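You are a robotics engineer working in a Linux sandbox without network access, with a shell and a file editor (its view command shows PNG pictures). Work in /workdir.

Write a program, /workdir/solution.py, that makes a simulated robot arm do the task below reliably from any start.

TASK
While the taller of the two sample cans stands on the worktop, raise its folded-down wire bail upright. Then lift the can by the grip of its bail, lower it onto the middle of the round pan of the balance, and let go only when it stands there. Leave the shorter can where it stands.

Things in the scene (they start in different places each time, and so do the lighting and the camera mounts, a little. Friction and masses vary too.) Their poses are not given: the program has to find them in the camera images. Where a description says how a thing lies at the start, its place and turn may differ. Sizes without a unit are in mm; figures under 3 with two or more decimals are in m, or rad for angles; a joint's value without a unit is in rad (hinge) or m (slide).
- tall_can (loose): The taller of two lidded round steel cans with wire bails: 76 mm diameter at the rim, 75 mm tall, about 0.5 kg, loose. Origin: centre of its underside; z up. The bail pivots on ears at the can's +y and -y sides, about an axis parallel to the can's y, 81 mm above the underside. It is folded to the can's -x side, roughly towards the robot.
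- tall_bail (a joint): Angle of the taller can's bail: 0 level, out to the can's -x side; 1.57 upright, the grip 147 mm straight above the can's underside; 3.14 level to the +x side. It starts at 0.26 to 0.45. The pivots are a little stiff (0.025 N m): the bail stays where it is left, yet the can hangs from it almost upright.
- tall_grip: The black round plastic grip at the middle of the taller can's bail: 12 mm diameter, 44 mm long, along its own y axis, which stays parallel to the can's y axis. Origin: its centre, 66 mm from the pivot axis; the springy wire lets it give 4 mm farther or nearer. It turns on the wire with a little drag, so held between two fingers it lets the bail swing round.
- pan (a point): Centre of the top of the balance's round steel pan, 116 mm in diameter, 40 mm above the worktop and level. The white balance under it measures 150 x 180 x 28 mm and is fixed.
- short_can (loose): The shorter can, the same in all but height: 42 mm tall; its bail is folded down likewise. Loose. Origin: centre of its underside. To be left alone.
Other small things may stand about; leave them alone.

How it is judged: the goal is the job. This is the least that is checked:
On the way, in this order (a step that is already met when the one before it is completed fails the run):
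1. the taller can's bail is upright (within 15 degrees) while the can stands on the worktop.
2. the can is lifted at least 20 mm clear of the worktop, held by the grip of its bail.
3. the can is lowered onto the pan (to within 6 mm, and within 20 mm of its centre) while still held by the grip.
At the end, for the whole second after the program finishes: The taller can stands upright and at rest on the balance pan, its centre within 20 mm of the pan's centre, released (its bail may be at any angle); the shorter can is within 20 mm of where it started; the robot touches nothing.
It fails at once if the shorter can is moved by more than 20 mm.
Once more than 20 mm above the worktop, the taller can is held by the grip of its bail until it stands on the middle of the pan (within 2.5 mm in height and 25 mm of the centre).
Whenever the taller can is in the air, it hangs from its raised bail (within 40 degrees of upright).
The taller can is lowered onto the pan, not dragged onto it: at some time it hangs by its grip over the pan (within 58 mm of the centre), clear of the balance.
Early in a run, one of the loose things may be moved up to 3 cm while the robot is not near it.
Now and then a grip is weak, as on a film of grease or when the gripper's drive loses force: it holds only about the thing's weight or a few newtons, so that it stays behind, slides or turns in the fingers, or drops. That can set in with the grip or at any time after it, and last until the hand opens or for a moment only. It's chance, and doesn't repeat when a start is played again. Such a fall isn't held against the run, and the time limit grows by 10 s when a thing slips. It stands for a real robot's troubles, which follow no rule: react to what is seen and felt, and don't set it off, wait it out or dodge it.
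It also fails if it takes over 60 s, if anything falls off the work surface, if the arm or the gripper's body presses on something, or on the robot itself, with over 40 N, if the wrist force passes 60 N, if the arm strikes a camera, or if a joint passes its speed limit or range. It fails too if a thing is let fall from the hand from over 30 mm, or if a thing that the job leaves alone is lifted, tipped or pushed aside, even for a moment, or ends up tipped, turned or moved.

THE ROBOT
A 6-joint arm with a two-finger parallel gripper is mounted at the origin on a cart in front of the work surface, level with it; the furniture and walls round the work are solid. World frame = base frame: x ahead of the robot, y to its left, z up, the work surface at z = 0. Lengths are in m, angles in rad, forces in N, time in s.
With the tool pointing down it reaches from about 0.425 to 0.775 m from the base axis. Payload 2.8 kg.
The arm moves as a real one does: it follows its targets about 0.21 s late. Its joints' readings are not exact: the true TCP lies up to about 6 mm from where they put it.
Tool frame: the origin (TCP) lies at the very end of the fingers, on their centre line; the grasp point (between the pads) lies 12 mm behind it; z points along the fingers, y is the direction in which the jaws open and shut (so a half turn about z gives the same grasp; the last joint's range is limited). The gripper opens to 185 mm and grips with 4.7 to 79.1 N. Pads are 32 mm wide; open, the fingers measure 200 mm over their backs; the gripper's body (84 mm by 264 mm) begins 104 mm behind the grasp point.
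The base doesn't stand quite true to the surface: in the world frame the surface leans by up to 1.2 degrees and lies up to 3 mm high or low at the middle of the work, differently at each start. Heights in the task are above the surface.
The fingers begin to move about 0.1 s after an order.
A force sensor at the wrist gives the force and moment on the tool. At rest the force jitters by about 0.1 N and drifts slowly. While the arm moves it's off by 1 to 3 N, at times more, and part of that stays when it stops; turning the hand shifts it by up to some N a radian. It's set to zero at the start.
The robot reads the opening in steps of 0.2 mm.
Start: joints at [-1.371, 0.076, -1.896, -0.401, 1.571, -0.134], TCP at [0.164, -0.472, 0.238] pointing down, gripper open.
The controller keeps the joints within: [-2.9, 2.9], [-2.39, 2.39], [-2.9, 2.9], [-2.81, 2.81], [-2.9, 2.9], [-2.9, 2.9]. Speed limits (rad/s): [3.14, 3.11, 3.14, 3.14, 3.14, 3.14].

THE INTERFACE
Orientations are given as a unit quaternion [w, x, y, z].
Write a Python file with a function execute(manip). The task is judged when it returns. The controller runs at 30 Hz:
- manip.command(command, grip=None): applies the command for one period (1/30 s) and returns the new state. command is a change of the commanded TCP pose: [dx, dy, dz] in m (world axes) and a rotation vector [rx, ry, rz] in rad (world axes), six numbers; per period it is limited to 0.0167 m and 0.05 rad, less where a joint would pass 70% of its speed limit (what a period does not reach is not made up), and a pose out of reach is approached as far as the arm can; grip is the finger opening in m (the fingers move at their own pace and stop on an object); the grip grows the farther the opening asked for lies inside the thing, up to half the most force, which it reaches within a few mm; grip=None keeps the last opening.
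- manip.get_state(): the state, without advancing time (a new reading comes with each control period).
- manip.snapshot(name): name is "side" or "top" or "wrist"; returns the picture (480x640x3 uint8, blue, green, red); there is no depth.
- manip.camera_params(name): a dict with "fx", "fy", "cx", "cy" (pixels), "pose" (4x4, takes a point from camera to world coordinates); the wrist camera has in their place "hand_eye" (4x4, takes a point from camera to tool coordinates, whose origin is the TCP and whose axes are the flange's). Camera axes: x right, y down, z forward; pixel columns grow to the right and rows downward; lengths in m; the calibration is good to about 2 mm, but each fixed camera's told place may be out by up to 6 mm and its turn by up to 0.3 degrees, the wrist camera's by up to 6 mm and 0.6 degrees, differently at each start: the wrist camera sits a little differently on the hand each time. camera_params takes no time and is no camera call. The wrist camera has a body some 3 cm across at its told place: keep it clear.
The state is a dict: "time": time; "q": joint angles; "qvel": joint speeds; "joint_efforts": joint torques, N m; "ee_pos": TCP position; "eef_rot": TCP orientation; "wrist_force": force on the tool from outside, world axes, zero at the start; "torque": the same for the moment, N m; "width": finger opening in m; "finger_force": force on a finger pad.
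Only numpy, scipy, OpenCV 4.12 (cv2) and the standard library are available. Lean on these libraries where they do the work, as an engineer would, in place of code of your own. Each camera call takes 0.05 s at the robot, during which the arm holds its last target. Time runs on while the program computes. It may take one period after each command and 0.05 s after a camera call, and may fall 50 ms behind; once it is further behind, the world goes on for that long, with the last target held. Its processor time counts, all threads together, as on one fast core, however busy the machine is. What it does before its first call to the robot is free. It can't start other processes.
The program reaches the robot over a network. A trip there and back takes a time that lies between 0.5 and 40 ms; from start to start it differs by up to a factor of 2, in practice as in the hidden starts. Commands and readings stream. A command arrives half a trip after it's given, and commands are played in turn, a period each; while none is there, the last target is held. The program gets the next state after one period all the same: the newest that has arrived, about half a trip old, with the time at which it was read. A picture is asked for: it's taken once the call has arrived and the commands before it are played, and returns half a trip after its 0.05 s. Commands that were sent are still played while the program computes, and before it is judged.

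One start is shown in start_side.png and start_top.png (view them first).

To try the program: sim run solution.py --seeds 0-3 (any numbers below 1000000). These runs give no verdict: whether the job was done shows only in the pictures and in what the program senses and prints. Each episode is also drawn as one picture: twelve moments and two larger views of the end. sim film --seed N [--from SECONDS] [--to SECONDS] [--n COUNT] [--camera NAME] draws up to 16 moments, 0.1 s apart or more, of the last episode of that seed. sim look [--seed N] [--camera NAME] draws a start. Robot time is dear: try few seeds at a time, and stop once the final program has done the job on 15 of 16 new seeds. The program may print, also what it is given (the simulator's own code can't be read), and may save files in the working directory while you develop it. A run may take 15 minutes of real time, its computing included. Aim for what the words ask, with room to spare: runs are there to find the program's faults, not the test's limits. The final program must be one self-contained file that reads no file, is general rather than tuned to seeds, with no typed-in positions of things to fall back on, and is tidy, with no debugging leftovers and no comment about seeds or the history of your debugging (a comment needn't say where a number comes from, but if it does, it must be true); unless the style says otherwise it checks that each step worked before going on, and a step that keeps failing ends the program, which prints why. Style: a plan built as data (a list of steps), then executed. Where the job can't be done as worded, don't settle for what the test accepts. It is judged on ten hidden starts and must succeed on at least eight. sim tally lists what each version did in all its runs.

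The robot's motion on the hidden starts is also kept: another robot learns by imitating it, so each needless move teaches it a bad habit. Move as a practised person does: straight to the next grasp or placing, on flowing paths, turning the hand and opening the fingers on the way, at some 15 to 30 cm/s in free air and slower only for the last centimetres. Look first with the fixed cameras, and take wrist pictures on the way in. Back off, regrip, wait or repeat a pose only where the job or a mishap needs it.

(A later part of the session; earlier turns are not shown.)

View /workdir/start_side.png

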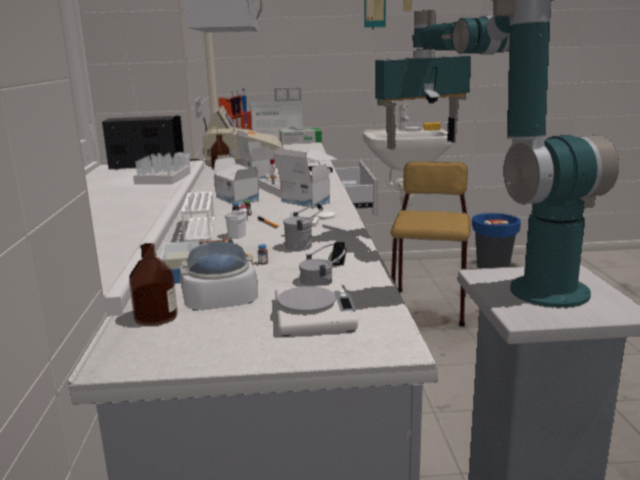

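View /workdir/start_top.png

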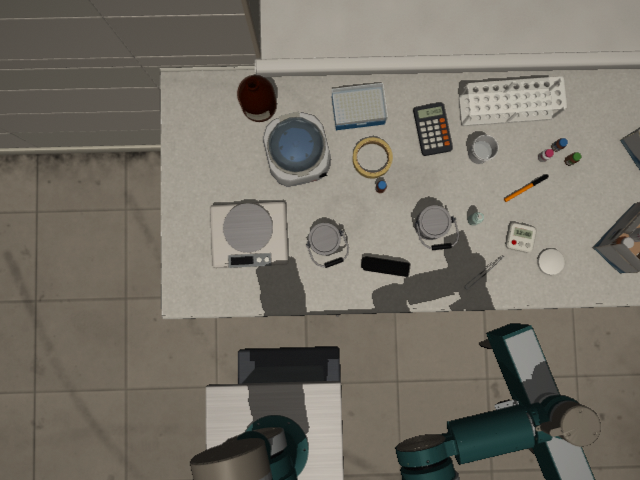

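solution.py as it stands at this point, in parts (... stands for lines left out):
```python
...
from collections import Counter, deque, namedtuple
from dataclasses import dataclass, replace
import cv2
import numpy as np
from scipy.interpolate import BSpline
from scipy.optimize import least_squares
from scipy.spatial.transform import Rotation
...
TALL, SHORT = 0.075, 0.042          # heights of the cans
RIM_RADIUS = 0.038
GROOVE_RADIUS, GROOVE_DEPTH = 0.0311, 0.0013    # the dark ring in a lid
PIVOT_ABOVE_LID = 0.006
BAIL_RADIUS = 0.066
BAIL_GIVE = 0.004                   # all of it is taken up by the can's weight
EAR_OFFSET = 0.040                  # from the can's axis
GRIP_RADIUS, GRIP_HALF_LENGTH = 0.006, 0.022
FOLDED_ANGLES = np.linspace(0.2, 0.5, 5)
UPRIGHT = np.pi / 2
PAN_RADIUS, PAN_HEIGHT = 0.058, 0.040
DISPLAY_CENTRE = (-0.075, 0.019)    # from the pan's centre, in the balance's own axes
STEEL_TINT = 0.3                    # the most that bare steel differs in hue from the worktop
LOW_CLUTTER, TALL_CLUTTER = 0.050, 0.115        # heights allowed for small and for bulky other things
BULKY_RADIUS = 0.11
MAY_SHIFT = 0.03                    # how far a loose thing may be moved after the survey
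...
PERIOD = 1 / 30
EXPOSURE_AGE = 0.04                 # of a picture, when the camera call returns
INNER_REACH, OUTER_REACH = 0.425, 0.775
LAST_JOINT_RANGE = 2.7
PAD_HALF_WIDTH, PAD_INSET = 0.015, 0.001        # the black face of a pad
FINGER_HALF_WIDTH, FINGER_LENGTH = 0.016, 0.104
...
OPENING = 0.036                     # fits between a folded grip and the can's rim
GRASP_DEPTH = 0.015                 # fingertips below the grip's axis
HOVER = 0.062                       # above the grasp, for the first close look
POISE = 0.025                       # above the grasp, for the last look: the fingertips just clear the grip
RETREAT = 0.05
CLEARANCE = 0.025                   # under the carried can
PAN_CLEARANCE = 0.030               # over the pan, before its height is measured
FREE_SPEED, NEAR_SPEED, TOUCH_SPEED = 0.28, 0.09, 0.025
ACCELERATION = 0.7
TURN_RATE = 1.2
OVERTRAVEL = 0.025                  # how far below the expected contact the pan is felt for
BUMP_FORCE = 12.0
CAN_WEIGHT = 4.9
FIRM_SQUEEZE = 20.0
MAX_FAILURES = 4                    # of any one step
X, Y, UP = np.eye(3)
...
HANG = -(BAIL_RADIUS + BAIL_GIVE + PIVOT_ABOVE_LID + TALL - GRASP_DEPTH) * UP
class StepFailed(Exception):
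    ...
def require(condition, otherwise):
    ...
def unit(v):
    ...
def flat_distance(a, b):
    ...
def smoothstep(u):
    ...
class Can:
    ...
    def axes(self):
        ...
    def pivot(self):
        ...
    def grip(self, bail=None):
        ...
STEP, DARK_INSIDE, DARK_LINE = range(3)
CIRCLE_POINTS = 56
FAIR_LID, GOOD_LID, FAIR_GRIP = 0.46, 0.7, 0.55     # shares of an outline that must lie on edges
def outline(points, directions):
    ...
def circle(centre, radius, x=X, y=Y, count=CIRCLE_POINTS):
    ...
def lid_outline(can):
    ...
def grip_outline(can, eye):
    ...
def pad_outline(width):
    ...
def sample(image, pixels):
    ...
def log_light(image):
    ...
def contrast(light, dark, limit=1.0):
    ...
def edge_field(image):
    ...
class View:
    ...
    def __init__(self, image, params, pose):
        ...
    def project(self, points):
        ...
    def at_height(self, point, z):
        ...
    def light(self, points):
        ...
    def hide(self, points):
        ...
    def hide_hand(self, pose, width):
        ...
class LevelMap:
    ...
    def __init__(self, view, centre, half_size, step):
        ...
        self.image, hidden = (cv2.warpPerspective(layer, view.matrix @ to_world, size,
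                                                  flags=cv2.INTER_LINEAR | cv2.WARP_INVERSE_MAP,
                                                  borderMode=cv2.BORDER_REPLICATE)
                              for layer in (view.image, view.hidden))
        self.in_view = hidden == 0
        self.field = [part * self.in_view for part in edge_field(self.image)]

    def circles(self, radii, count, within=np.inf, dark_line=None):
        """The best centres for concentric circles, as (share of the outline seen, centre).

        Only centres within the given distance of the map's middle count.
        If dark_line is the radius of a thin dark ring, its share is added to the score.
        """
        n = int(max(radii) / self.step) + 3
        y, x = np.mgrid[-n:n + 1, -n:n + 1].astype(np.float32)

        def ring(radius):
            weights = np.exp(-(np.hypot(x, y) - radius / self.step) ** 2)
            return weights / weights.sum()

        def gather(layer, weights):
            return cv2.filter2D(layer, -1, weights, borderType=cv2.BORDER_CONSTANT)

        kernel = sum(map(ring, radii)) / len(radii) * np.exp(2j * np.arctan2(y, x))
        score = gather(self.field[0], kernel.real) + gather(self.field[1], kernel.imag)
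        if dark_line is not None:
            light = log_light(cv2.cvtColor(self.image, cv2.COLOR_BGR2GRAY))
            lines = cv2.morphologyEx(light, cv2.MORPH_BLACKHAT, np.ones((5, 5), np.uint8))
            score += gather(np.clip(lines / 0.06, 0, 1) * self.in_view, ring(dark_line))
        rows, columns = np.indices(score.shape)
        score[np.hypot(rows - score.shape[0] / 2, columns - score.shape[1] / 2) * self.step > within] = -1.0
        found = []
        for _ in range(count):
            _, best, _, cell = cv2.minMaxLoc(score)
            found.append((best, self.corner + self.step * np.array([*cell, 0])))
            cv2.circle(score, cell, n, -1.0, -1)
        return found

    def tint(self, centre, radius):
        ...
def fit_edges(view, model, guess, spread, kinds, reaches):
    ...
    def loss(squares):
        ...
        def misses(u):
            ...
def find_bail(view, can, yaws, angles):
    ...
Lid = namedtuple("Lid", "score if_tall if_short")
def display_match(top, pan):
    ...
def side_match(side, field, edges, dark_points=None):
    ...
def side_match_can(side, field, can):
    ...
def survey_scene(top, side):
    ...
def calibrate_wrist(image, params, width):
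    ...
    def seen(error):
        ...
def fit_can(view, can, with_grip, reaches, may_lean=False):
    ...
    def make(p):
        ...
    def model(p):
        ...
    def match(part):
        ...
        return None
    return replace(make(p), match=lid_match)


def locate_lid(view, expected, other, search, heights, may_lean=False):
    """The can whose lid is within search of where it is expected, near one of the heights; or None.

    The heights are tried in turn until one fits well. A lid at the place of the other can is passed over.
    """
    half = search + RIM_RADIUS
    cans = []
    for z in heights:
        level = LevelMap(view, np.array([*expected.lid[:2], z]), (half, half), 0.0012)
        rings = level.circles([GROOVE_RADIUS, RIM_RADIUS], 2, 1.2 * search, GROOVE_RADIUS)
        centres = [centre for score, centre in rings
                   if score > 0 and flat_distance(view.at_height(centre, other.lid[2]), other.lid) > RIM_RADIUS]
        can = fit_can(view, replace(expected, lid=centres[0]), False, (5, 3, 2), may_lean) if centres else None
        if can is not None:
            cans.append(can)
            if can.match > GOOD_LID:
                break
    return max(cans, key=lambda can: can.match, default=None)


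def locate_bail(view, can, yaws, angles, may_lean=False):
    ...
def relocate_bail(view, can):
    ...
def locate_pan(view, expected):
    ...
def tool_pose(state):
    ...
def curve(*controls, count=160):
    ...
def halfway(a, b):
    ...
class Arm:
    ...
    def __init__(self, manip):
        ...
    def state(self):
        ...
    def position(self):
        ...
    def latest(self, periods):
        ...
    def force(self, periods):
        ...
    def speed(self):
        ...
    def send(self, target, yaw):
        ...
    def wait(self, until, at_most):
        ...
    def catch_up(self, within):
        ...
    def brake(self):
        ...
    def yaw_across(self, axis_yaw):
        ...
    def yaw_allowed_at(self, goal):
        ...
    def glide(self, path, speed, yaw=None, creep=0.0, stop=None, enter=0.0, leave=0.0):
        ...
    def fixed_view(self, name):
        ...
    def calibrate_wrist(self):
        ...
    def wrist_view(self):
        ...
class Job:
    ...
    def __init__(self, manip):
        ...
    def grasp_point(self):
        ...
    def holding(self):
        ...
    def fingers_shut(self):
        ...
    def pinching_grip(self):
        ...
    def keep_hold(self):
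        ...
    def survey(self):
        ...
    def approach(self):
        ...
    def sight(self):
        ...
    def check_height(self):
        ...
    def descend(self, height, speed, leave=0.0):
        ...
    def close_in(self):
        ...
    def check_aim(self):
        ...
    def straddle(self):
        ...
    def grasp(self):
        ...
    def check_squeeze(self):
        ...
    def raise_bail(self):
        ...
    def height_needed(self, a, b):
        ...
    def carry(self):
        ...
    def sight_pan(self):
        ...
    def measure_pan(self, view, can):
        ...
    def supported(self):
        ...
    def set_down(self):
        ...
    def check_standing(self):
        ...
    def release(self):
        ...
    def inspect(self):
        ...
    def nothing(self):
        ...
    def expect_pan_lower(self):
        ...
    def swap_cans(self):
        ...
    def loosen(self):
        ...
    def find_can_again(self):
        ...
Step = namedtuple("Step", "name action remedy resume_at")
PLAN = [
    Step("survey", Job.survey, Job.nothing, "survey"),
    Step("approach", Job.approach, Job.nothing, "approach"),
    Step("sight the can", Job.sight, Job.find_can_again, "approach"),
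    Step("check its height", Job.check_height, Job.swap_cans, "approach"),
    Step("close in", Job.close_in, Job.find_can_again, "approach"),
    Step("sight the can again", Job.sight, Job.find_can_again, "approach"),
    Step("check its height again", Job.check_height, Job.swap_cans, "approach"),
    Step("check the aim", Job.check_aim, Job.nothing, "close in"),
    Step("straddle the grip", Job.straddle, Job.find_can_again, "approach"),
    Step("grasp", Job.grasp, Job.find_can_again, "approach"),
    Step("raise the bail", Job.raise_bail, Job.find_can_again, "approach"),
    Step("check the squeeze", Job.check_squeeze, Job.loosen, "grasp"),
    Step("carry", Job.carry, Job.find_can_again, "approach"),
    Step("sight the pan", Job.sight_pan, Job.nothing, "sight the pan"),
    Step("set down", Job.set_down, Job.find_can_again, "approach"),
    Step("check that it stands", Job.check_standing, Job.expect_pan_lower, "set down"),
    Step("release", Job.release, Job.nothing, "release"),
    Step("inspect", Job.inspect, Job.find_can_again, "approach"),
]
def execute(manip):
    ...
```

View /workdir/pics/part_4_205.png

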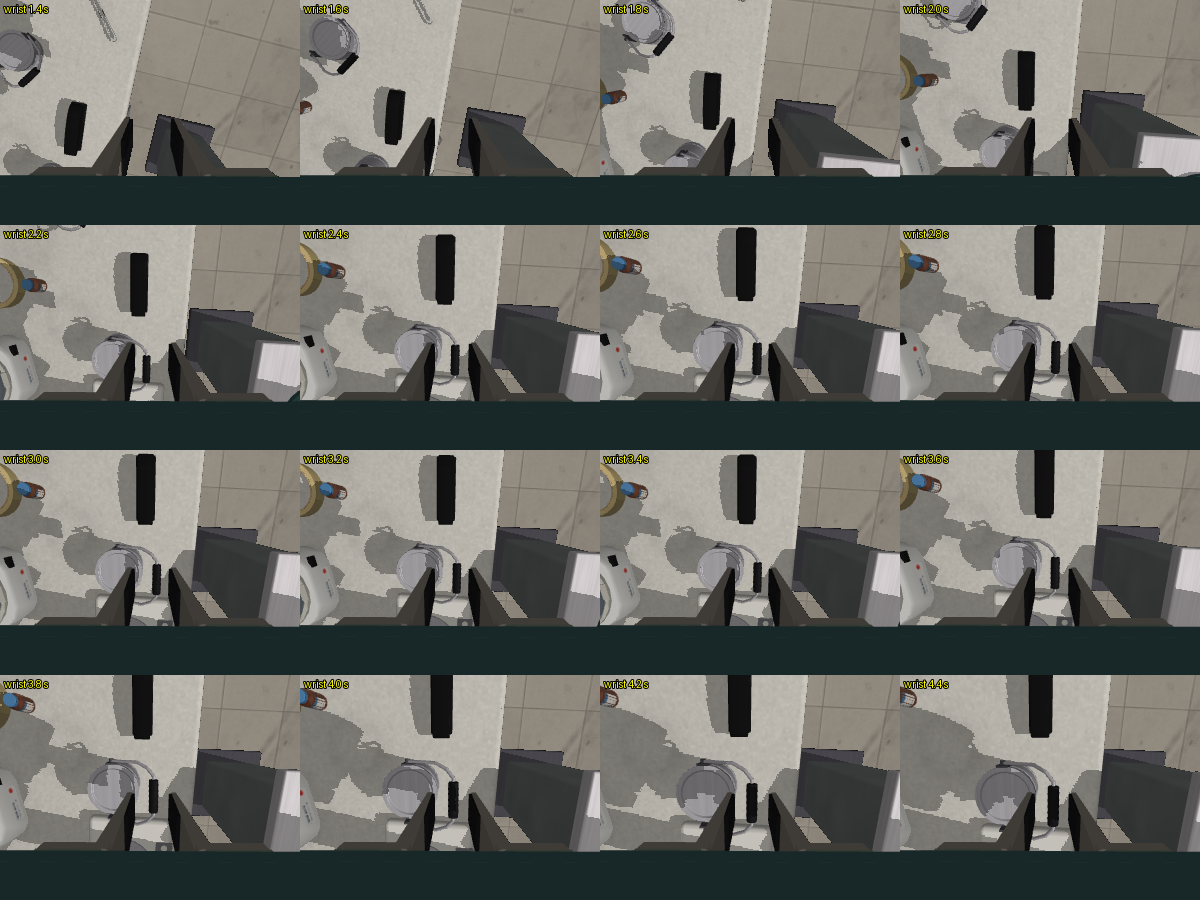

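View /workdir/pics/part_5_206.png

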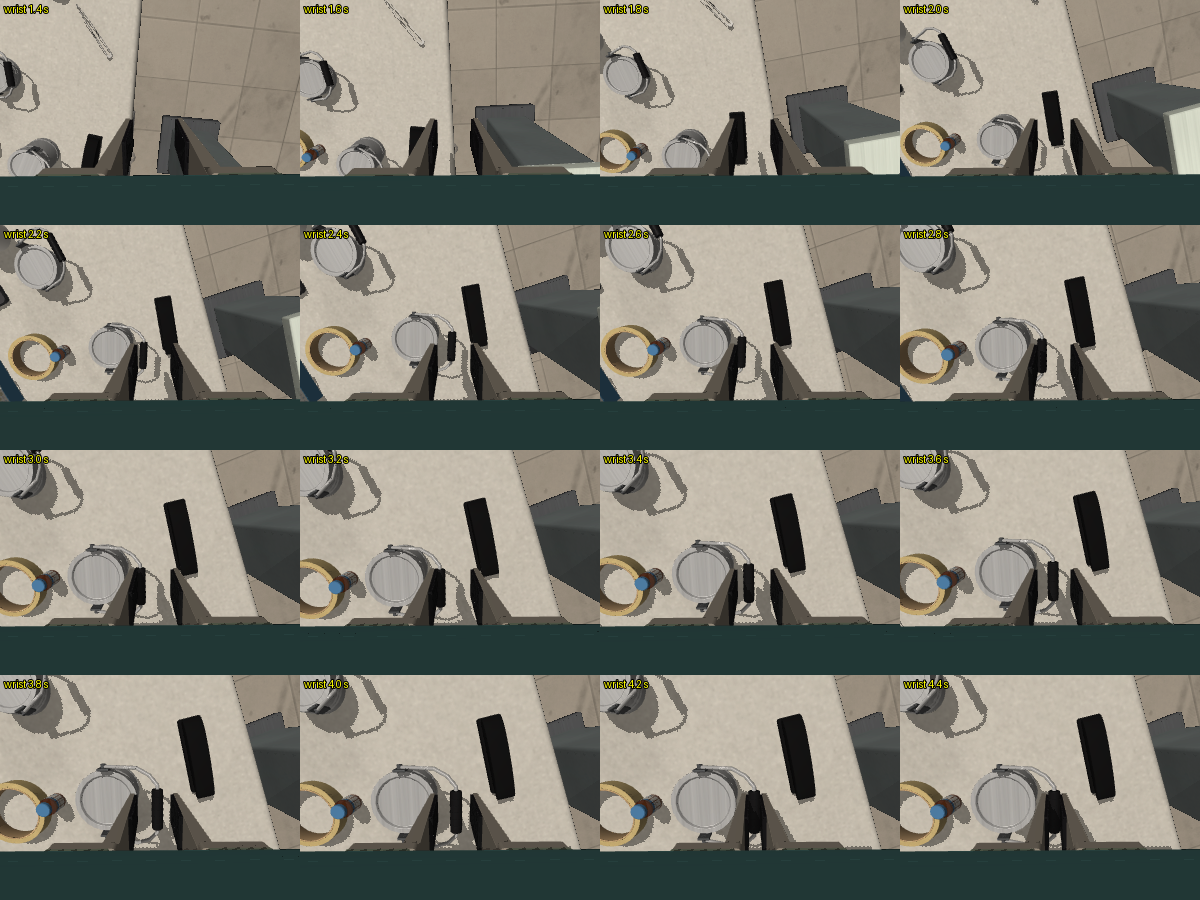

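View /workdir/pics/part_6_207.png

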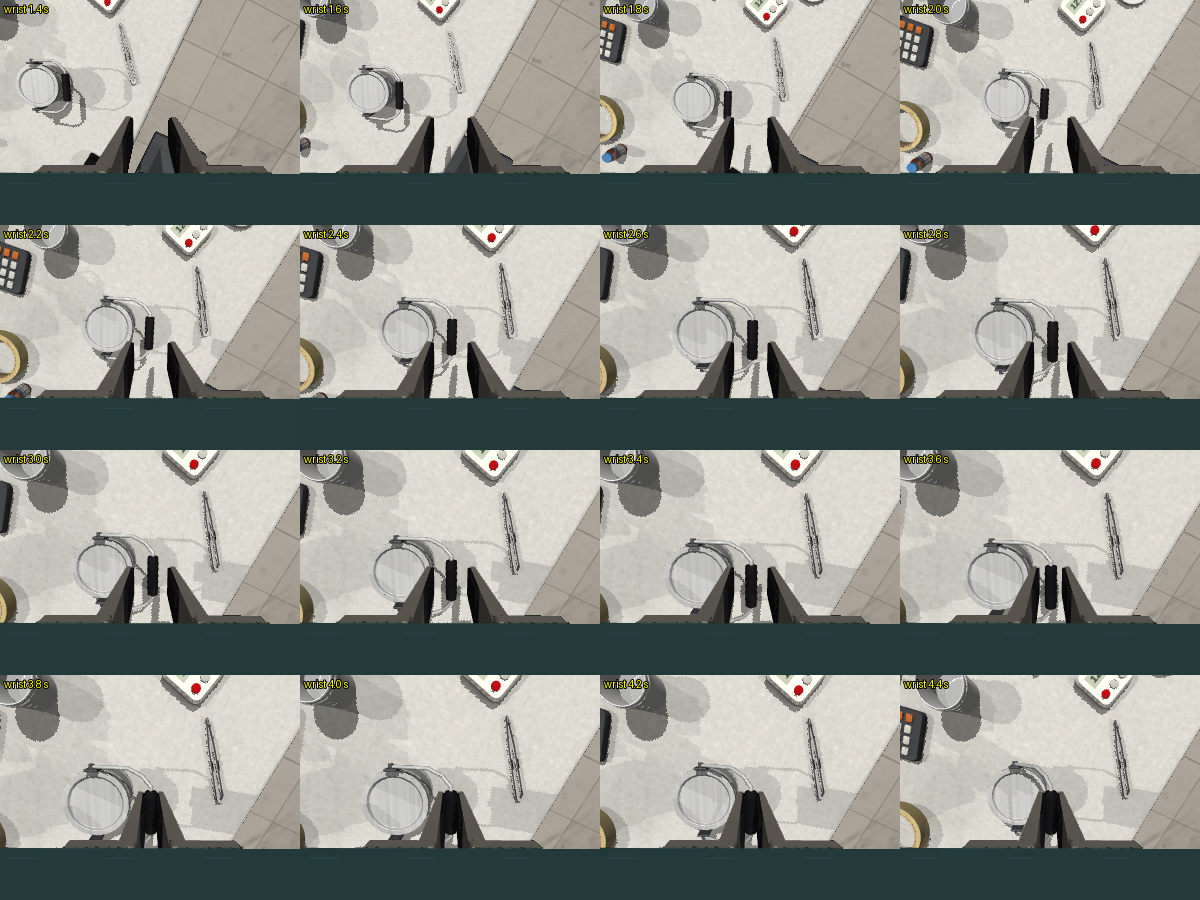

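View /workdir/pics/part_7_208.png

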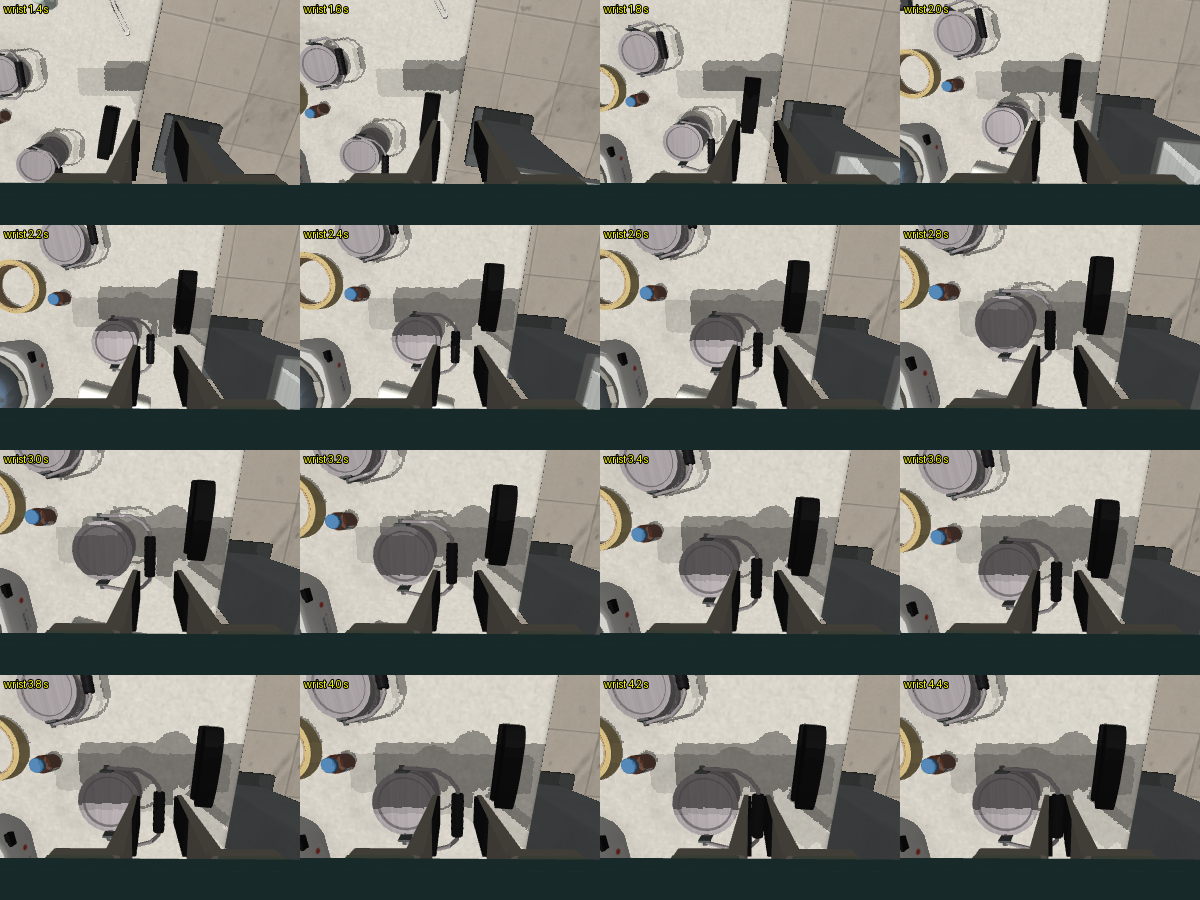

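```bash
cd /workdir && python3 mkdev.py && sim run dev.py --seeds 205 2>&1 | cut -c1-210; cat show.py; cat replay.py
```

```text
seed 205: ran (10.74 s, 0.3 s of it while the program computed)
  peaks (forces smoothed over 0.04 s; joint_speed as a share of its limit): {'wrist_N': 8.07, 'joint_speed': 0.3}
  printed:
     0.00 survey         lid [ 0.4538 -0.1458  0.075 ] yaw 0.040 bail 0.425 lean [0. 0.] pan [0.4347 0.0252 0.04  ] tcp [ 0.1637 -0.4719  0.2377] F [0. 0. 0.] w 0.1846 ff 0 hang -0.1360
     0.33 approach       lid [ 0.4538 -0.1458  0.075 ] yaw 0.040 bail 0.425 lean [0. 0.] pan [0.4347 0.0252 0.04  ] tcp [ 0.3865 -0.1668  0.189 ] F [0.4 0.3 0.4] w 0.0360 ff 0 hang -0.1360
     2.17 sight          lid [ 0.4538 -0.1458  0.075 ] yaw 0.040 bail 0.425 lean [0. 0.] pan [0.4347 0.0252 0.04  ] tcp [ 0.3902 -0.1591  0.1788] F [0.4 0.1 0.4] w 0.0360 ff 0 hang -0.1360
    'sight the can' failed: no lid where the can should be
     2.31 find_can_again lid [ 0.4442 -0.1258  0.0675] yaw 0.034 bail 0.446 lean [ 0.   -0.01] pan [0.4347 0.0252 0.04  ] tcp [ 0.3935 -0.1487  0.1787] F [ 0.2 -0.4  0.1] w 0.0360 ff 0 hang -0.1360
     2.92 approach       lid [ 0.4442 -0.1258  0.0675] yaw 0.034 bail 0.446 lean [ 0.   -0.01] pan [0.4347 0.0252 0.04  ] tcp [ 0.3918 -0.1407  0.1735] F [0.4 0.3 0.4] w 0.0360 ff 0 hang -0.1360
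     3.33 sight          lid [ 0.4433 -0.1247  0.0648] yaw 0.036 bail 0.450 lean [ 0.01 -0.  ] pan [0.4347 0.0252 0.04  ] tcp [ 0.389  -0.1355  0.165 ] F [0.2 0.4 0.4] w 0.0360 ff 0 hang -0.1360
     3.41 check_height   lid [ 0.4433 -0.1247  0.0648] yaw 0.036 bail 0.450 lean [ 0.01 -0.  ] pan [0.4347 0.0252 0.04  ] tcp [ 0.389  -0.1355  0.165 ] F [0.2 0.4 0.4] w 0.0360 ff 0 hang -0.1360
     3.41 close_in       lid [ 0.4433 -0.1247  0.0648] yaw 0.036 bail 0.450 lean [ 0.01 -0.  ] pan [0.4347 0.0252 0.04  ] tcp [ 0.3856 -0.1285  0.1247] F [-0.4  0.1  0.7] w 0.0360 ff 0 hang -0.1360
     3.84 sight          lid [ 0.444  -0.1263  0.0673] yaw 0.033 bail 0.444 lean [ 0. -0.] pan [0.4347 0.0252 0.04  ] tcp [ 0.3846 -0.1279  0.118 ] F [-0.4 -0.5  0.1] w 0.0360 ff 0 hang -0.1360
     3.92 check_height   lid [ 0.444  -0.1263  0.0673] yaw 0.033 bail 0.444 lean [ 0. -0.] pan [0.4347 0.0252 0.04  ] tcp [ 0.3846 -0.1279  0.118 ] F [-0.4 -0.5  0.1] w 0.0360 ff 0 hang -0.1360
     3.92 check_aim      lid [ 0.444  -0.1263  0.0673] yaw 0.033 bail 0.444 lean [ 0. -0.] pan [0.4347 0.0252 0.04  ] tcp [ 0.3846 -0.1279  0.118 ] F [-0.4 -0.5  0.1] w 0.0360 ff 0 hang -0.1360
     3.92 straddle       lid [ 0.4439 -0.1264  0.0671] yaw 0.031 bail 0.442 lean [ 0. -0.] pan [0.4347 0.0252 0.0321] tcp [ 0.3852 -0.1282  0.0935] F [-0.2 -0.2 -0.2] w 0.0360 ff 0 hang -0.1360
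     4.37 grasp          lid [ 0.4439 -0.1264  0.0671] yaw 0.031 bail 0.442 lean [ 0. -0.] pan [0.4347 0.0252 0.0321] tcp [ 0.3851 -0.1282  0.0883] F [-0.2 -0.5 -0. ] w 0.0115 ff 37 hang -0.1360
     4.67 raise_bail     lid [ 0.4461 -0.1284  0.0686] yaw 0.031 bail 1.574 lean [ 0. -0.] pan [0.4347 0.0252 0.0321] tcp [ 0.4381 -0.1286  0.1245] F [-0.2  0.4 -0. ] w 0.0113 ff 40 hang -0.1360
     5.75 check_squeeze  lid [ 0.4461 -0.1284  0.0686] yaw 0.031 bail 1.574 lean [ 0. -0.] pan [0.4347 0.0252 0.0321] tcp [ 0.4381 -0.1286  0.1245] F [-0.2  0.4 -0. ] w 0.0113 ff 40 hang -0.1360
     5.75 carry          lid [ 0.4461 -0.1284  0.0686] yaw 0.031 bail 1.574 lean [ 0. -0.] pan [0.4347 0.0252 0.0321] tcp [0.4359 0.0154 0.2015] F [-0.4  0.6 -6.9] w 0.0113 ff 40 hang -0.1360
     7.22 sight_pan      lid [ 0.4461 -0.1284  0.0686] yaw 0.031 bail 1.574 lean [ 0. -0.] pan [0.4356 0.0262 0.0354] tcp [0.4352 0.0198 0.2005] F [-0.7  0.6 -6.9] w 0.0113 ff 40 hang -0.1370
     7.35 set_down       lid [0.4362 0.0256 0.1093] yaw 0.031 bail 1.574 lean [ 0. -0.] pan [0.4356 0.0262 0.0354] tcp [0.4362 0.0256 0.1673] F [ 0.1  0.3 -0.1] w 0.0113 ff 40 hang -0.1370
     8.45 check_standing lid [0.4362 0.0256 0.1093] yaw 0.031 bail 1.574 lean [ 0. -0.] pan [0.4356 0.0262 0.0354] tcp [0.4362 0.0256 0.1673] F [ 0.1  0.3 -0.1] w 0.0113 ff 40 hang -0.1370
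     8.45 release        lid [0.4362 0.0256 0.1093] yaw 0.031 bail 1.574 lean [ 0. -0.] pan [0.4356 0.0262 0.0354] tcp [0.4363 0.0256 0.2078] F [-0.8 -0.5  1. ] w 0.0360 ff 0 hang -0.1370
     9.28 inspect        lid [0.4359 0.0256 0.1096] yaw 0.031 bail 1.574 lean [-0.  0.] pan [0.4356 0.0262 0.0354] tcp [0.4364 0.0256 0.2134] F [-0.8 -0.5  1. ] w 0.0360 ff 0 hang -0.1370
    Done: the taller can stands on the pan.
    rec 337843
seed 205 drawn, picture: /workdir/pics/film_61_205.png
1 run
import pickle,sys,cv2,numpy as np
rows=[]
for key in sys.argv[1:]:
    R=pickle.load(open(f'd/run_{key}.pkl','rb'));ims=[]
    for i,p in enumerate(R['pics']):
        if p[0]!='wrist' or i==0: continue
        im=cv2.resize((255*(p[1]/255)**.7).astype(np.uint8),None,fx=2,fy=2)
        vs=[v for v in R['views'] if v[0]==i]
        for v in vs[-1:]:
            for q,a,b in zip(*v[1:4]): cv2.circle(im,tuple(int(c*2+1) for c in q),2,(0,255,0) if b else (0,0,255) if a else (255,0,0),-1)
        im=cv2.resize(im[200:800,300:900],(400,400),interpolation=cv2.INTER_AREA); cv2.putText(im,f'{key} {p[5]}',(5,15),0,.5,(0,255,255)); ims.append(im)
    ims+=[ims[0]*0]*(-len(ims)%5); rows+=[np.hstack(ims[i:i+5]) for i in range(0,len(ims),5)]
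cv2.imwrite('d/m.png',np.vstack(rows))
# re-fit every recorded wrist picture of the can from the pre-step estimate
import pickle,sys,glob,time,numpy as np,cv2,solution as S
np.set_printoptions(precision=4,suppress=True,linewidth=200)
def view(R,p):
    n,im,par,a,b,_=p; sh=min(1,S.EXPOSURE_AGE/(b['time']-a['time'])); P=sh*S.tool_pose(a)+(1-sh)*S.tool_pose(b)
    v=S.View(im,par,P@R['he']); v.hide_hand(P,b['width']); return v,P
def before(R,p):
    st=[s for s in R['steps'] if s[1]<=p[3]['time']+1e-6 and s[0]==p[5]][-1]; i=[id(s) for s in R['steps']].index(id(st)); return R['steps'][i-1]
last=[None];fe=S.fit_edges
def spy(v,model,*a):
    r=fe(v,model,*a); last[0]=(v.project(model(r[0])[0]),r[1],r[2]); return r
S.fit_edges=spy
if __name__=='__main__':
  ims=[]
  for key in sys.argv[1:] or [f[6:-4] for f in sorted(glob.glob('d/run_*.pkl'))]:
    R=pickle.load(open(f'd/run_{key}.pkl','rb')); p=R['pics'][0]; R['he']=S.calibrate_wrist(p[1],p[2],p[4]['width'])
    for p in R['pics'][3:]:
        v,P=view(R,p); st=before(R,p); can=S.Can(**st[2]); t=time.process_time()
        if p[5]=='sight_pan':
            v.hide(np.vstack([S.circle(P[:3,3]+st[5]+z*S.UP,.041)[0] for z in (0,.075)])); print(key,'pan',S.locate_pan(v,st[3]),last[0][2].sum(),last[0][1].sum());continue
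        if p[5] in('raise_bail','inspect'): c=S.locate_lid(v,can,S.Can(np.array([9,9,.04])),.03,[can.lid[2]])
        else:
            c=S.locate_lid(v,can,S.Can(np.array([9,9,.04])),.048,can.lid[2]+np.array([-.003,-.015,.008,-.033])); 
            if p[5]=='find_can_again': c=c and S.locate_bail(v,c,c.yaw + np.arange(-1.55, 1.56, 0.05), np.arange(-0.1, 3.25, 0.07),True)
            else: c=c and S.locate_bail(v,c,c.yaw + np.arange(-0.4, 0.41, 0.04), c.bail + np.arange(-0.24, 0.25, 0.06))
        q,vis,ok=last[0]
        print(key,f'{p[5]:14s}',c and (c.lid,round(float(c.yaw),3),round(float(c.bail),3),np.round(c.lean,3),c.grip()),[f'{ok[a:b].sum()}/{vis[a:b].sum()}' for a,b in ((0,56),(56,112),(112,200))],round(time.process_time()-t,3))
        im=cv2.resize((255*(p[1]/255)**.7).astype(np.uint8),None,fx=2,fy=2)
        for x,a,b in zip(q,vis,ok): cv2.circle(im,tuple(int(c*2+1) for c in x),2,(0,255,0) if b else (0,0,255) if a else (255,0,0),-1)
        ims.append(im[250:750,300:800])
  ims=ims[:16];ims+=[ims[0]*0]*(-len(ims)%4); cv2.imwrite('d/m.png',np.vstack([np.hstack(ims[i:i+4]) for i in range(0,len(ims),4)]))
```

```bash
cd /workdir && cat > q205.py <<'E'
import pickle,numpy as np,cv2,solution as S, replay as RP
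from dataclasses import replace
R=pickle.load(open('d/run_337843.pkl','rb'))
ims=[]
for p in R['pics'][3:6]:
    v,P=RP.view(R,p); can=S.Can(**R['steps'][1][2])
    for z in can.lid[2]+np.array([-.003,-.015,.008,-.033]):
        L=S.LevelMap(v,np.array([*can.lid[:2],z]),(.086,.086),.0012)
        rings=L.circles([S.GROOVE_RADIUS,S.RIM_RADIUS],2,1.2*.048,S.GROOVE_RADIUS)
        c=S.fit_can(v,replace(can,lid=rings[0][1]),False,(5,3,2)); q,vis,ok=RP.last[0]
        print(p[5],round(z,3),[(round(a,2),b) for a,b in rings],c and (c.lid,round(c.match,2)),[f'{ok[a:b].sum()}/{vis[a:b].sum()}' for a,b in ((0,56),(56,112))])
        im=cv2.resize((255*(p[1]/255)**.7).astype(np.uint8),None,fx=3,fy=3)
        for x,a,b in zip(q,vis,ok): cv2.circle(im,tuple(int(c*3+1) for c in x),2,(0,255,0) if b else (0,0,255) if a else (255,0,0),-1)
        ims.append(im[580:1060,520:1000])
cv2.imwrite('d/m.png',np.vstack([np.hstack(ims[i:i+4]) for i in range(0,len(ims),4)]))
E
python3 q205.py
```

View /workdir/d/m.png

```text
sight 0.072 [(0.83, array([ 0.4386, -0.1334,  0.072 ])), (0.62, array([ 0.4986, -0.161 ,  0.072 ]))] None ['23/43', '10/40']
sight 0.06 [(0.83, array([ 0.4398, -0.131 ,  0.06  ])), (0.62, array([ 0.5034, -0.1586,  0.06  ]))] None ['23/43', '10/41']
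sight 0.083 [(0.86, array([ 0.4374, -0.1358,  0.083 ])), (0.58, array([ 0.4938, -0.1634,  0.083 ]))] None ['23/43', '9/40']
sight 0.042 [(0.79, array([ 0.441 , -0.1346,  0.042 ])), (0.48, array([ 0.5046, -0.1622,  0.042 ]))] None ['6/44', '16/42']
find_can_again 0.072 [(1.1, array([ 0.4434, -0.1274,  0.072 ])), (0.58, array([ 0.4998, -0.1598,  0.072 ]))] (array([ 0.4441, -0.126 ,  0.0682]), np.float64(0.79)) ['40/45', '29/42']
find_can_again 0.06 [(1.08, array([ 0.4458, -0.125 ,  0.06  ])), (0.62, array([ 0.5046, -0.1574,  0.06  ]))] (array([ 0.4441, -0.126 ,  0.0682]), np.float64(0.78)) ['39/45', '29/42']
find_can_again 0.083 [(0.96, array([ 0.4434, -0.1298,  0.083 ])), (0.55, array([ 0.495 , -0.1598,  0.083 ]))] (array([ 0.444 , -0.126 ,  0.0684]), np.float64(0.79)) ['40/45', '29/42']
find_can_again 0.042 [(1.0, array([ 0.447 , -0.1214,  0.042 ])), (0.52, array([ 0.4062, -0.125 ,  0.042 ]))] (array([ 0.4457, -0.1214,  0.0434]), np.float64(0.53)) ['25/44', '21/43']
sight 0.072 [(1.09, array([ 0.4422, -0.1262,  0.072 ])), (0.53, array([ 0.4938, -0.1538,  0.072 ]))] (array([ 0.4431, -0.1249,  0.0656]), np.float64(0.81)) ['43/45', '28/43']
sight 0.06 [(1.14, array([ 0.4434, -0.1238,  0.06  ])), (0.52, array([ 0.5022, -0.155 ,  0.06  ]))] (array([ 0.4431, -0.1249,  0.0656]), np.float64(0.81)) ['43/45', '28/43']
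sight 0.083 [(0.96, array([ 0.441 , -0.1274,  0.083 ])), (0.5, array([ 0.4914, -0.161 ,  0.083 ]))] (array([ 0.4431, -0.1249,  0.0657]), np.float64(0.8)) ['42/45', '28/43']
sight 0.042 [(1.01, array([ 0.4458, -0.1214,  0.042 ])), (0.49, array([ 0.405 , -0.1226,  0.042 ]))] (array([ 0.4452, -0.1212,  0.0408]), np.float64(0.51)) ['26/45', '19/44']
```

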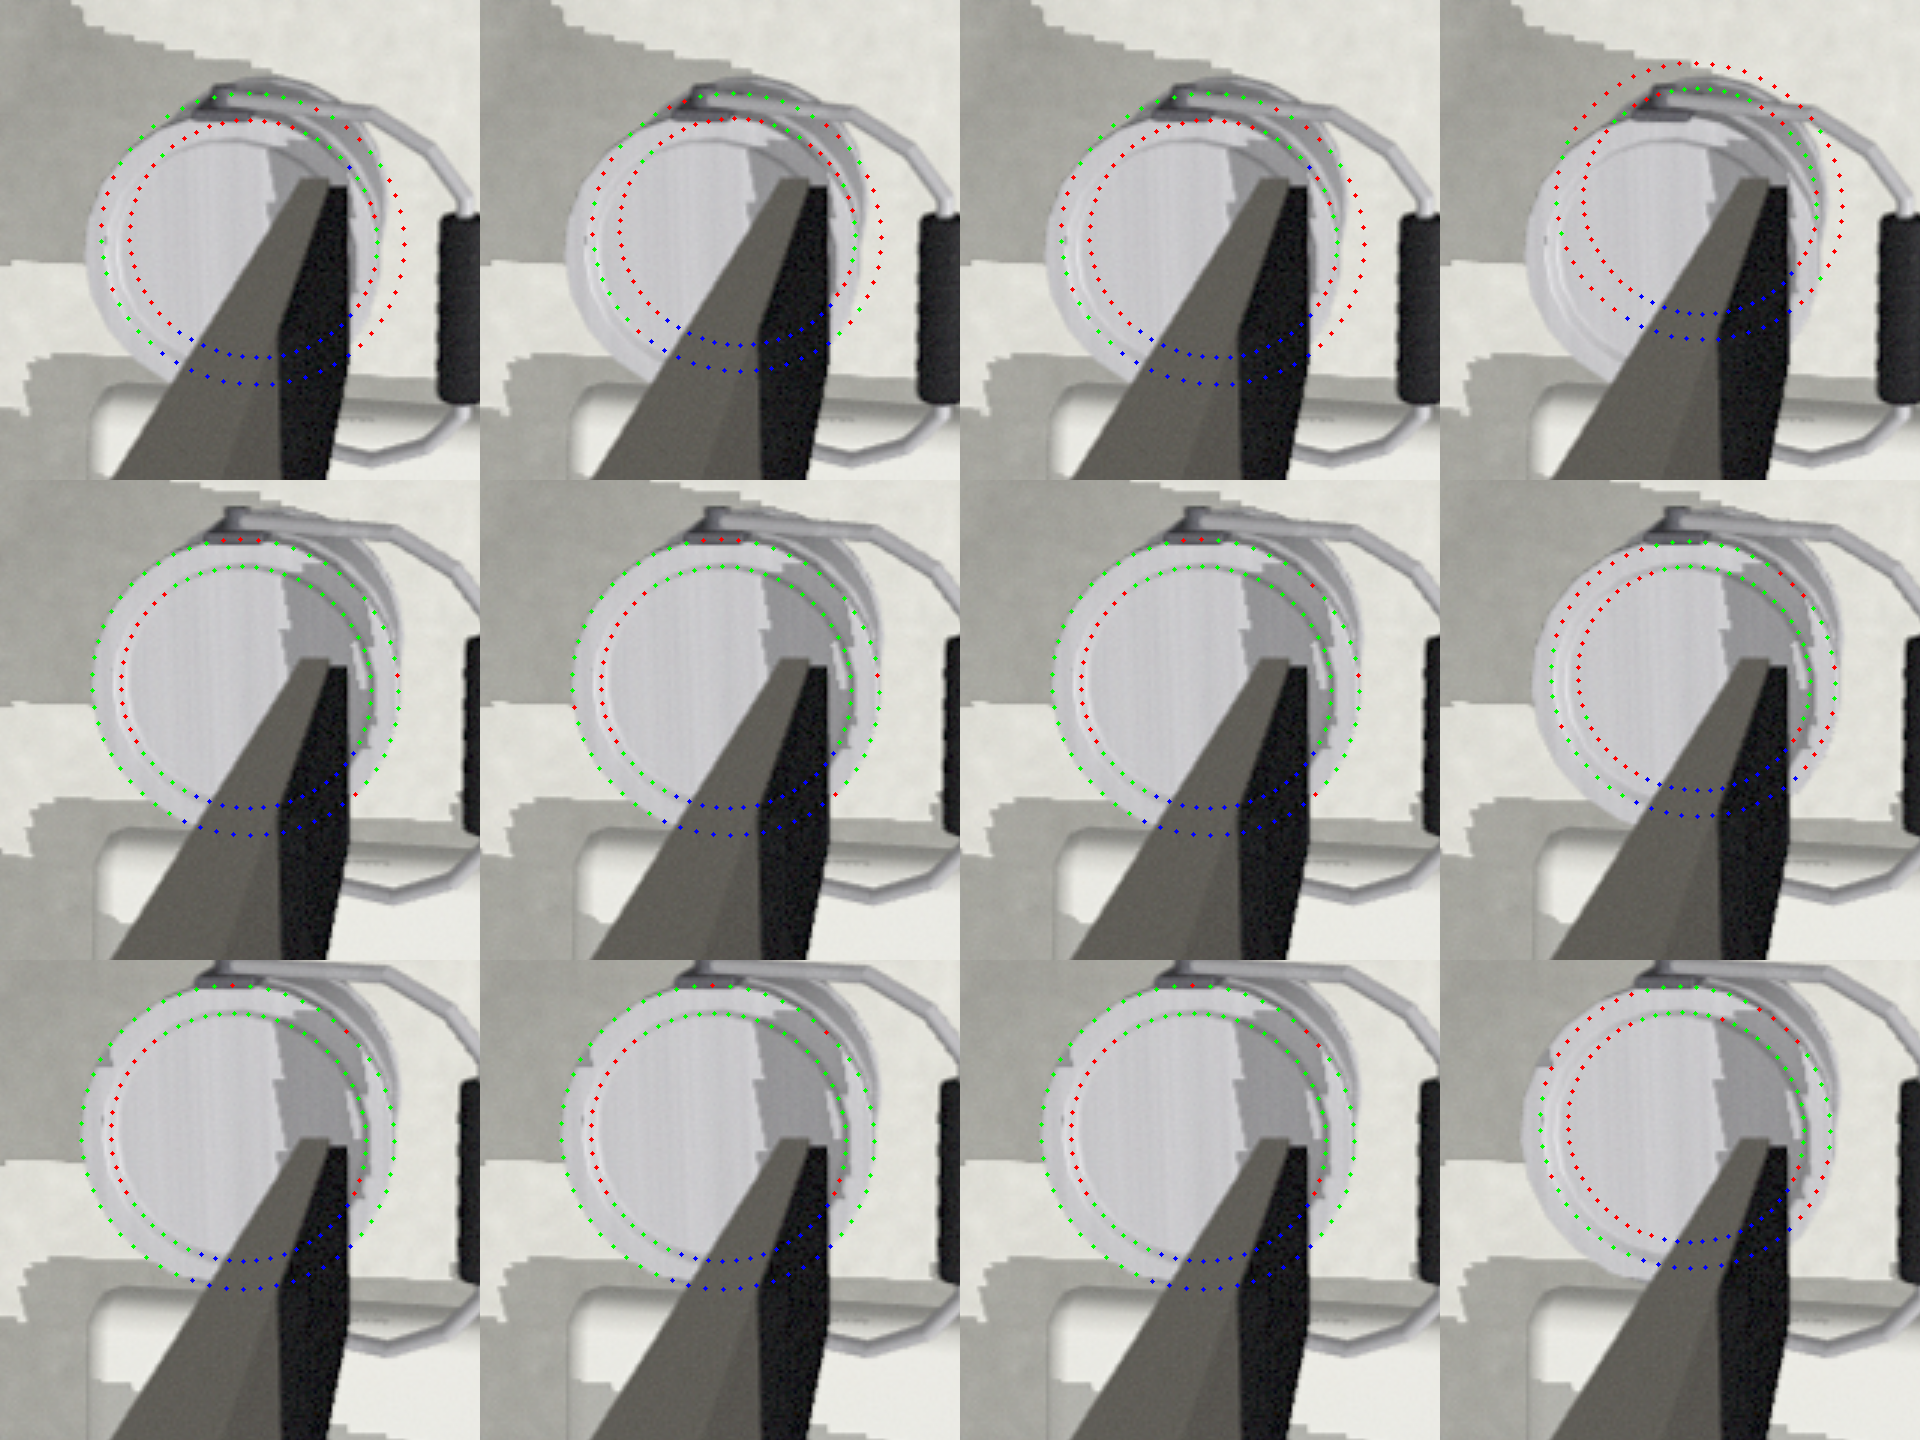

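```bash
cd /workdir && cp solution.py s_v11.py && python3 - <<'E'
s=open('solution.py').read()
def rep(a,b):
    global s
    assert s.count(a)==1,a
    s=s.replace(a,b)
rep("def circles(self, radii, count, within=np.inf, dark_line=None):","def circles(self, radii, count, within=np.inf, dark_line=None, apart=None):")
rep("cv2.circle(score, cell, n, -1.0, -1)","cv2.circle(score, cell, n if apart is None else round(apart / self.step), -1.0, -1)")
a=s.index("        rings = level.circles([GROOVE"); b=s.index("    return max(cans, key")
s=s[:a]+'''        rings = level.circles([GROOVE_RADIUS, RIM_RADIUS], 4, 1.2 * search, GROOVE_RADIUS, apart=0.005)
        centres = [centre for score, centre in rings
                   if score > 0 and flat_distance(view.at_height(centre, other.lid[2]), other.lid) > RIM_RADIUS]
        for centre in centres[:3]:
            can = fit_can(view, replace(expected, lid=centre), False, (5, 3, 2), may_lean)
            if can is not None:
                if can.match > GOOD_LID:
                    return can
                cans.append(can)
'''+s[b:]
open('alt.py','w').write(s)
E
cat > cmp.py <<'E'
import pickle,glob,time,numpy as np,cv2,solution as S, alt as A, replay as RP
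rng=np.random.default_rng(0)
far=S.Can(np.array([9,9,.04])); tot={'S':[0,0,0,0],'A':[0,0,0,0]}
for f in sorted(glob.glob('d/run_*.pkl')):
    R=pickle.load(open(f,'rb')); p=R['pics'][0]; R['he']=S.calibrate_wrist(p[1],p[2],p[4]['width'])
    for k,p in enumerate(R['pics'][3:]):
        if not p[5].startswith('sight') or p[5]=='sight_pan': continue
        v,P=RP.view(R,p); st=RP.before(R,p); can=S.Can(**{a:b for a,b in st[2].items()})
        out={}
        for n,M in (('S',S),('A',A)):
            res=[]
            for j in range(6):
                e=S.replace(can,lid=can.lid+np.random.default_rng(j).uniform(-1,1,3)*[.012,.012,.004]*(j>0)); t=time.process_time()
                c=M.locate_lid(v,e,far,.048,e.lid[2]+np.array([-.003,-.015,.008,-.033])); res.append(c); tot[n][3]=max(tot[n][3],time.process_time()-t)
            out[n]=res
        best=max([c for r in out.values() for c in r if c],key=lambda c:c.match,default=None)
        line=''
        for n in out:
            miss=sum(c is None for c in out[n]); bad=sum(c is not None and (S.flat_distance(c.lid,best.lid)>.003 or abs(c.lid[2]-best.lid[2])>.008) for c in out[n])
            tot[n][0]+=6;tot[n][1]+=miss;tot[n][2]+=bad
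            if miss or bad: line+=f' {n}: miss {miss} bad {bad}'
        if line: print(f,k,best and (best.lid,round(best.match,2)),line)
print(tot)
E
python3 cmp.py
```

```text
d/run_337843.pkl 0 (array([ 0.4443, -0.125 ,  0.0666]), np.float64(0.71))  S: miss 6 bad 0
d/run_378326.pkl 5 (array([ 0.5251, -0.1435,  0.0318]), np.float64(0.98))  S: miss 0 bad 6 A: miss 0 bad 5
d/run_378326.pkl 6 (array([ 0.5301, -0.1415,  0.0296]), np.float64(0.78))  S: miss 0 bad 6 A: miss 0 bad 5
d/run_drop378326.pkl 5 (array([ 0.5251, -0.1435,  0.0318]), np.float64(0.98))  S: miss 0 bad 6 A: miss 0 bad 5
d/run_drop378326.pkl 6 (array([ 0.5301, -0.1415,  0.0296]), np.float64(0.78))  S: miss 0 bad 6 A: miss 0 bad 5
d/run_swap.pkl 1 (array([ 0.4995, -0.1431,  0.0361]), np.float64(0.96))  S: miss 0 bad 1 A: miss 0 bad 2
{'S': [342, 6, np.int64(25), 0.312848632000005], 'A': [342, 0, np.int64(22), 0.45069631499999474]}
```

```bash
cd /workdir && sed -i "s/        if line: print(f,k,best and (best.lid,round(best.match,2)),line)/        if line and 'drop' not in f: print(f,k,'exp',can.lid,best and (best.lid,round(best.match,2)),line); [print('   ',n,[c \& 1 if 0 else (round(float(c.lid[2]),3),round(float(c.match),2)) for c in out[n] if c]) for n in out]/" cmp.py && python3 cmp.py
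```

```text
d/run_337843.pkl 0 exp [ 0.4538 -0.1458  0.075 ] (array([ 0.4443, -0.125 ,  0.0666]), np.float64(0.71))  S: miss 6 bad 0
    S []
    A [(0.067, 0.71), (0.067, 0.71), (0.067, 0.71), (0.067, 0.71), (0.067, 0.71), (0.067, 0.71)]
d/run_378326.pkl 5 exp [ 0.5216 -0.1289  0.0838] (array([ 0.5251, -0.1435,  0.0318]), np.float64(0.98))  S: miss 0 bad 6 A: miss 0 bad 5
    S [(0.043, 0.59), (0.081, 0.65), (0.046, 0.62), (0.044, 0.57), (0.045, 0.61), (0.044, 0.6)]
    A [(0.03, 0.75), (0.032, 0.98), (0.079, 0.64), (0.031, 0.72), (0.031, 0.74), (0.03, 0.73)]
d/run_378326.pkl 6 exp [ 0.5091 -0.1441  0.0864] (array([ 0.5301, -0.1415,  0.0296]), np.float64(0.78))  S: miss 0 bad 6 A: miss 0 bad 5
    S [(0.05, 0.49), (0.037, 0.53), (0.048, 0.52), (0.05, 0.49), (0.064, 0.49), (0.05, 0.51)]
    A [(0.05, 0.49), (0.037, 0.53), (0.083, 0.55), (0.083, 0.52), (0.03, 0.78), (0.069, 0.66)]
d/run_swap.pkl 1 exp [ 0.4892 -0.1531  0.0697] (array([ 0.4995, -0.1431,  0.0361]), np.float64(0.96))  S: miss 0 bad 1 A: miss 0 bad 2
    S [(0.036, 0.96), (0.036, 0.96), (0.036, 0.96), (0.036, 0.96), (0.036, 0.96), (0.044, 0.7)]
    A [(0.037, 0.95), (0.044, 0.74), (0.037, 0.95), (0.037, 0.94), (0.037, 0.95), (0.044, 0.7)]
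{'S': [342, 6, np.int64(25), 0.21948516000000007], 'A': [342, 0, np.int64(22), 0.3214005840000027]}
```

```bash
cd /workdir && python3 - <<'E'
s=open('alt.py').read()
def rep(a,b):
    global s
    assert s.count(a)==1,a
    s=s.replace(a,b)
rep("[GROOVE_RADIUS, RIM_RADIUS], 4, 1.2 * search","[GROOVE_RADIUS, RIM_RADIUS], 12, 1.2 * search")
rep("""        Only centres within the given distance of the map's middle count.
""","""        Only centres within the given distance of the map's middle count; they lie a radius apart, or as given.
""")
rep("""    The heights are tried in turn until one fits well. A lid at the place of the other can is passed over.
""","""    At each height in turn the likeliest places are tried, until one fits well.
    A lid at the place of the other can is passed over.
""")
open('alt.py','w').write(s)
E
python3 cmp.py | tail -1; cp alt.py solution.py; awk 'length>120' solution.py; sed -n 470,495p solution.py; python3 replay.py 2>&1 | grep -c None; cp s_v11.py /tmp/solution.py; python3 replay.py 2>&1 | grep None
```

```text
{'S': [342, 6, np.int64(25), 0.3073146419999979], 'A': [342, 0, np.int64(22), 0.3849994530000025]}


def locate_lid(view, expected, other, search, heights, may_lean=False):
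    """The can whose lid is within search of where it is expected, near one of the heights; or None.

    At each height in turn the likeliest places are tried, until one fits well.
    A lid at the place of the other can is passed over.
    """
    half = search + RIM_RADIUS
    cans = []
    for z in heights:
        level = LevelMap(view, np.array([*expected.lid[:2], z]), (half, half), 0.0012)
        rings = level.circles([GROOVE_RADIUS, RIM_RADIUS], 12, 1.2 * search, GROOVE_RADIUS, apart=0.005)
        centres = [centre for score, centre in rings
                   if score > 0 and flat_distance(view.at_height(centre, other.lid[2]), other.lid) > RIM_RADIUS]
        for centre in centres[:3]:
            can = fit_can(view, replace(expected, lid=centre), False, (5, 3, 2), may_lean)
            if can is not None:
                if can.match > GOOD_LID:
                    return can
                cans.append(can)
    return max(cans, key=lambda can: can.match, default=None)


def locate_bail(view, can, yaws, angles, may_lean=False):
    """The can with its bail fitted as well, or None."""
10
336381 find_can_again None ['15/51', '4/52', '0/0'] 0.318
359450 pan None 12 34
370397 find_can_again None ['16/56', '21/56', '0/0'] 0.306
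378326 find_can_again None ['32/56', '12/56', '0/0'] 0.321
378326 sight          None ['45/56', '35/56', '14/36'] 0.346
378326 find_can_again None ['46/48', '32/56', '8/36'] 0.37
drop336381 find_can_again None ['10/55', '15/56', '0/0'] 0.329
drop378326 find_can_again None ['32/56', '12/56', '0/0'] 0.325
drop378326 sight          None ['45/56', '35/56', '14/36'] 0.34
drop378326 find_can_again None ['46/48', '32/56', '8/36'] 0.374
```

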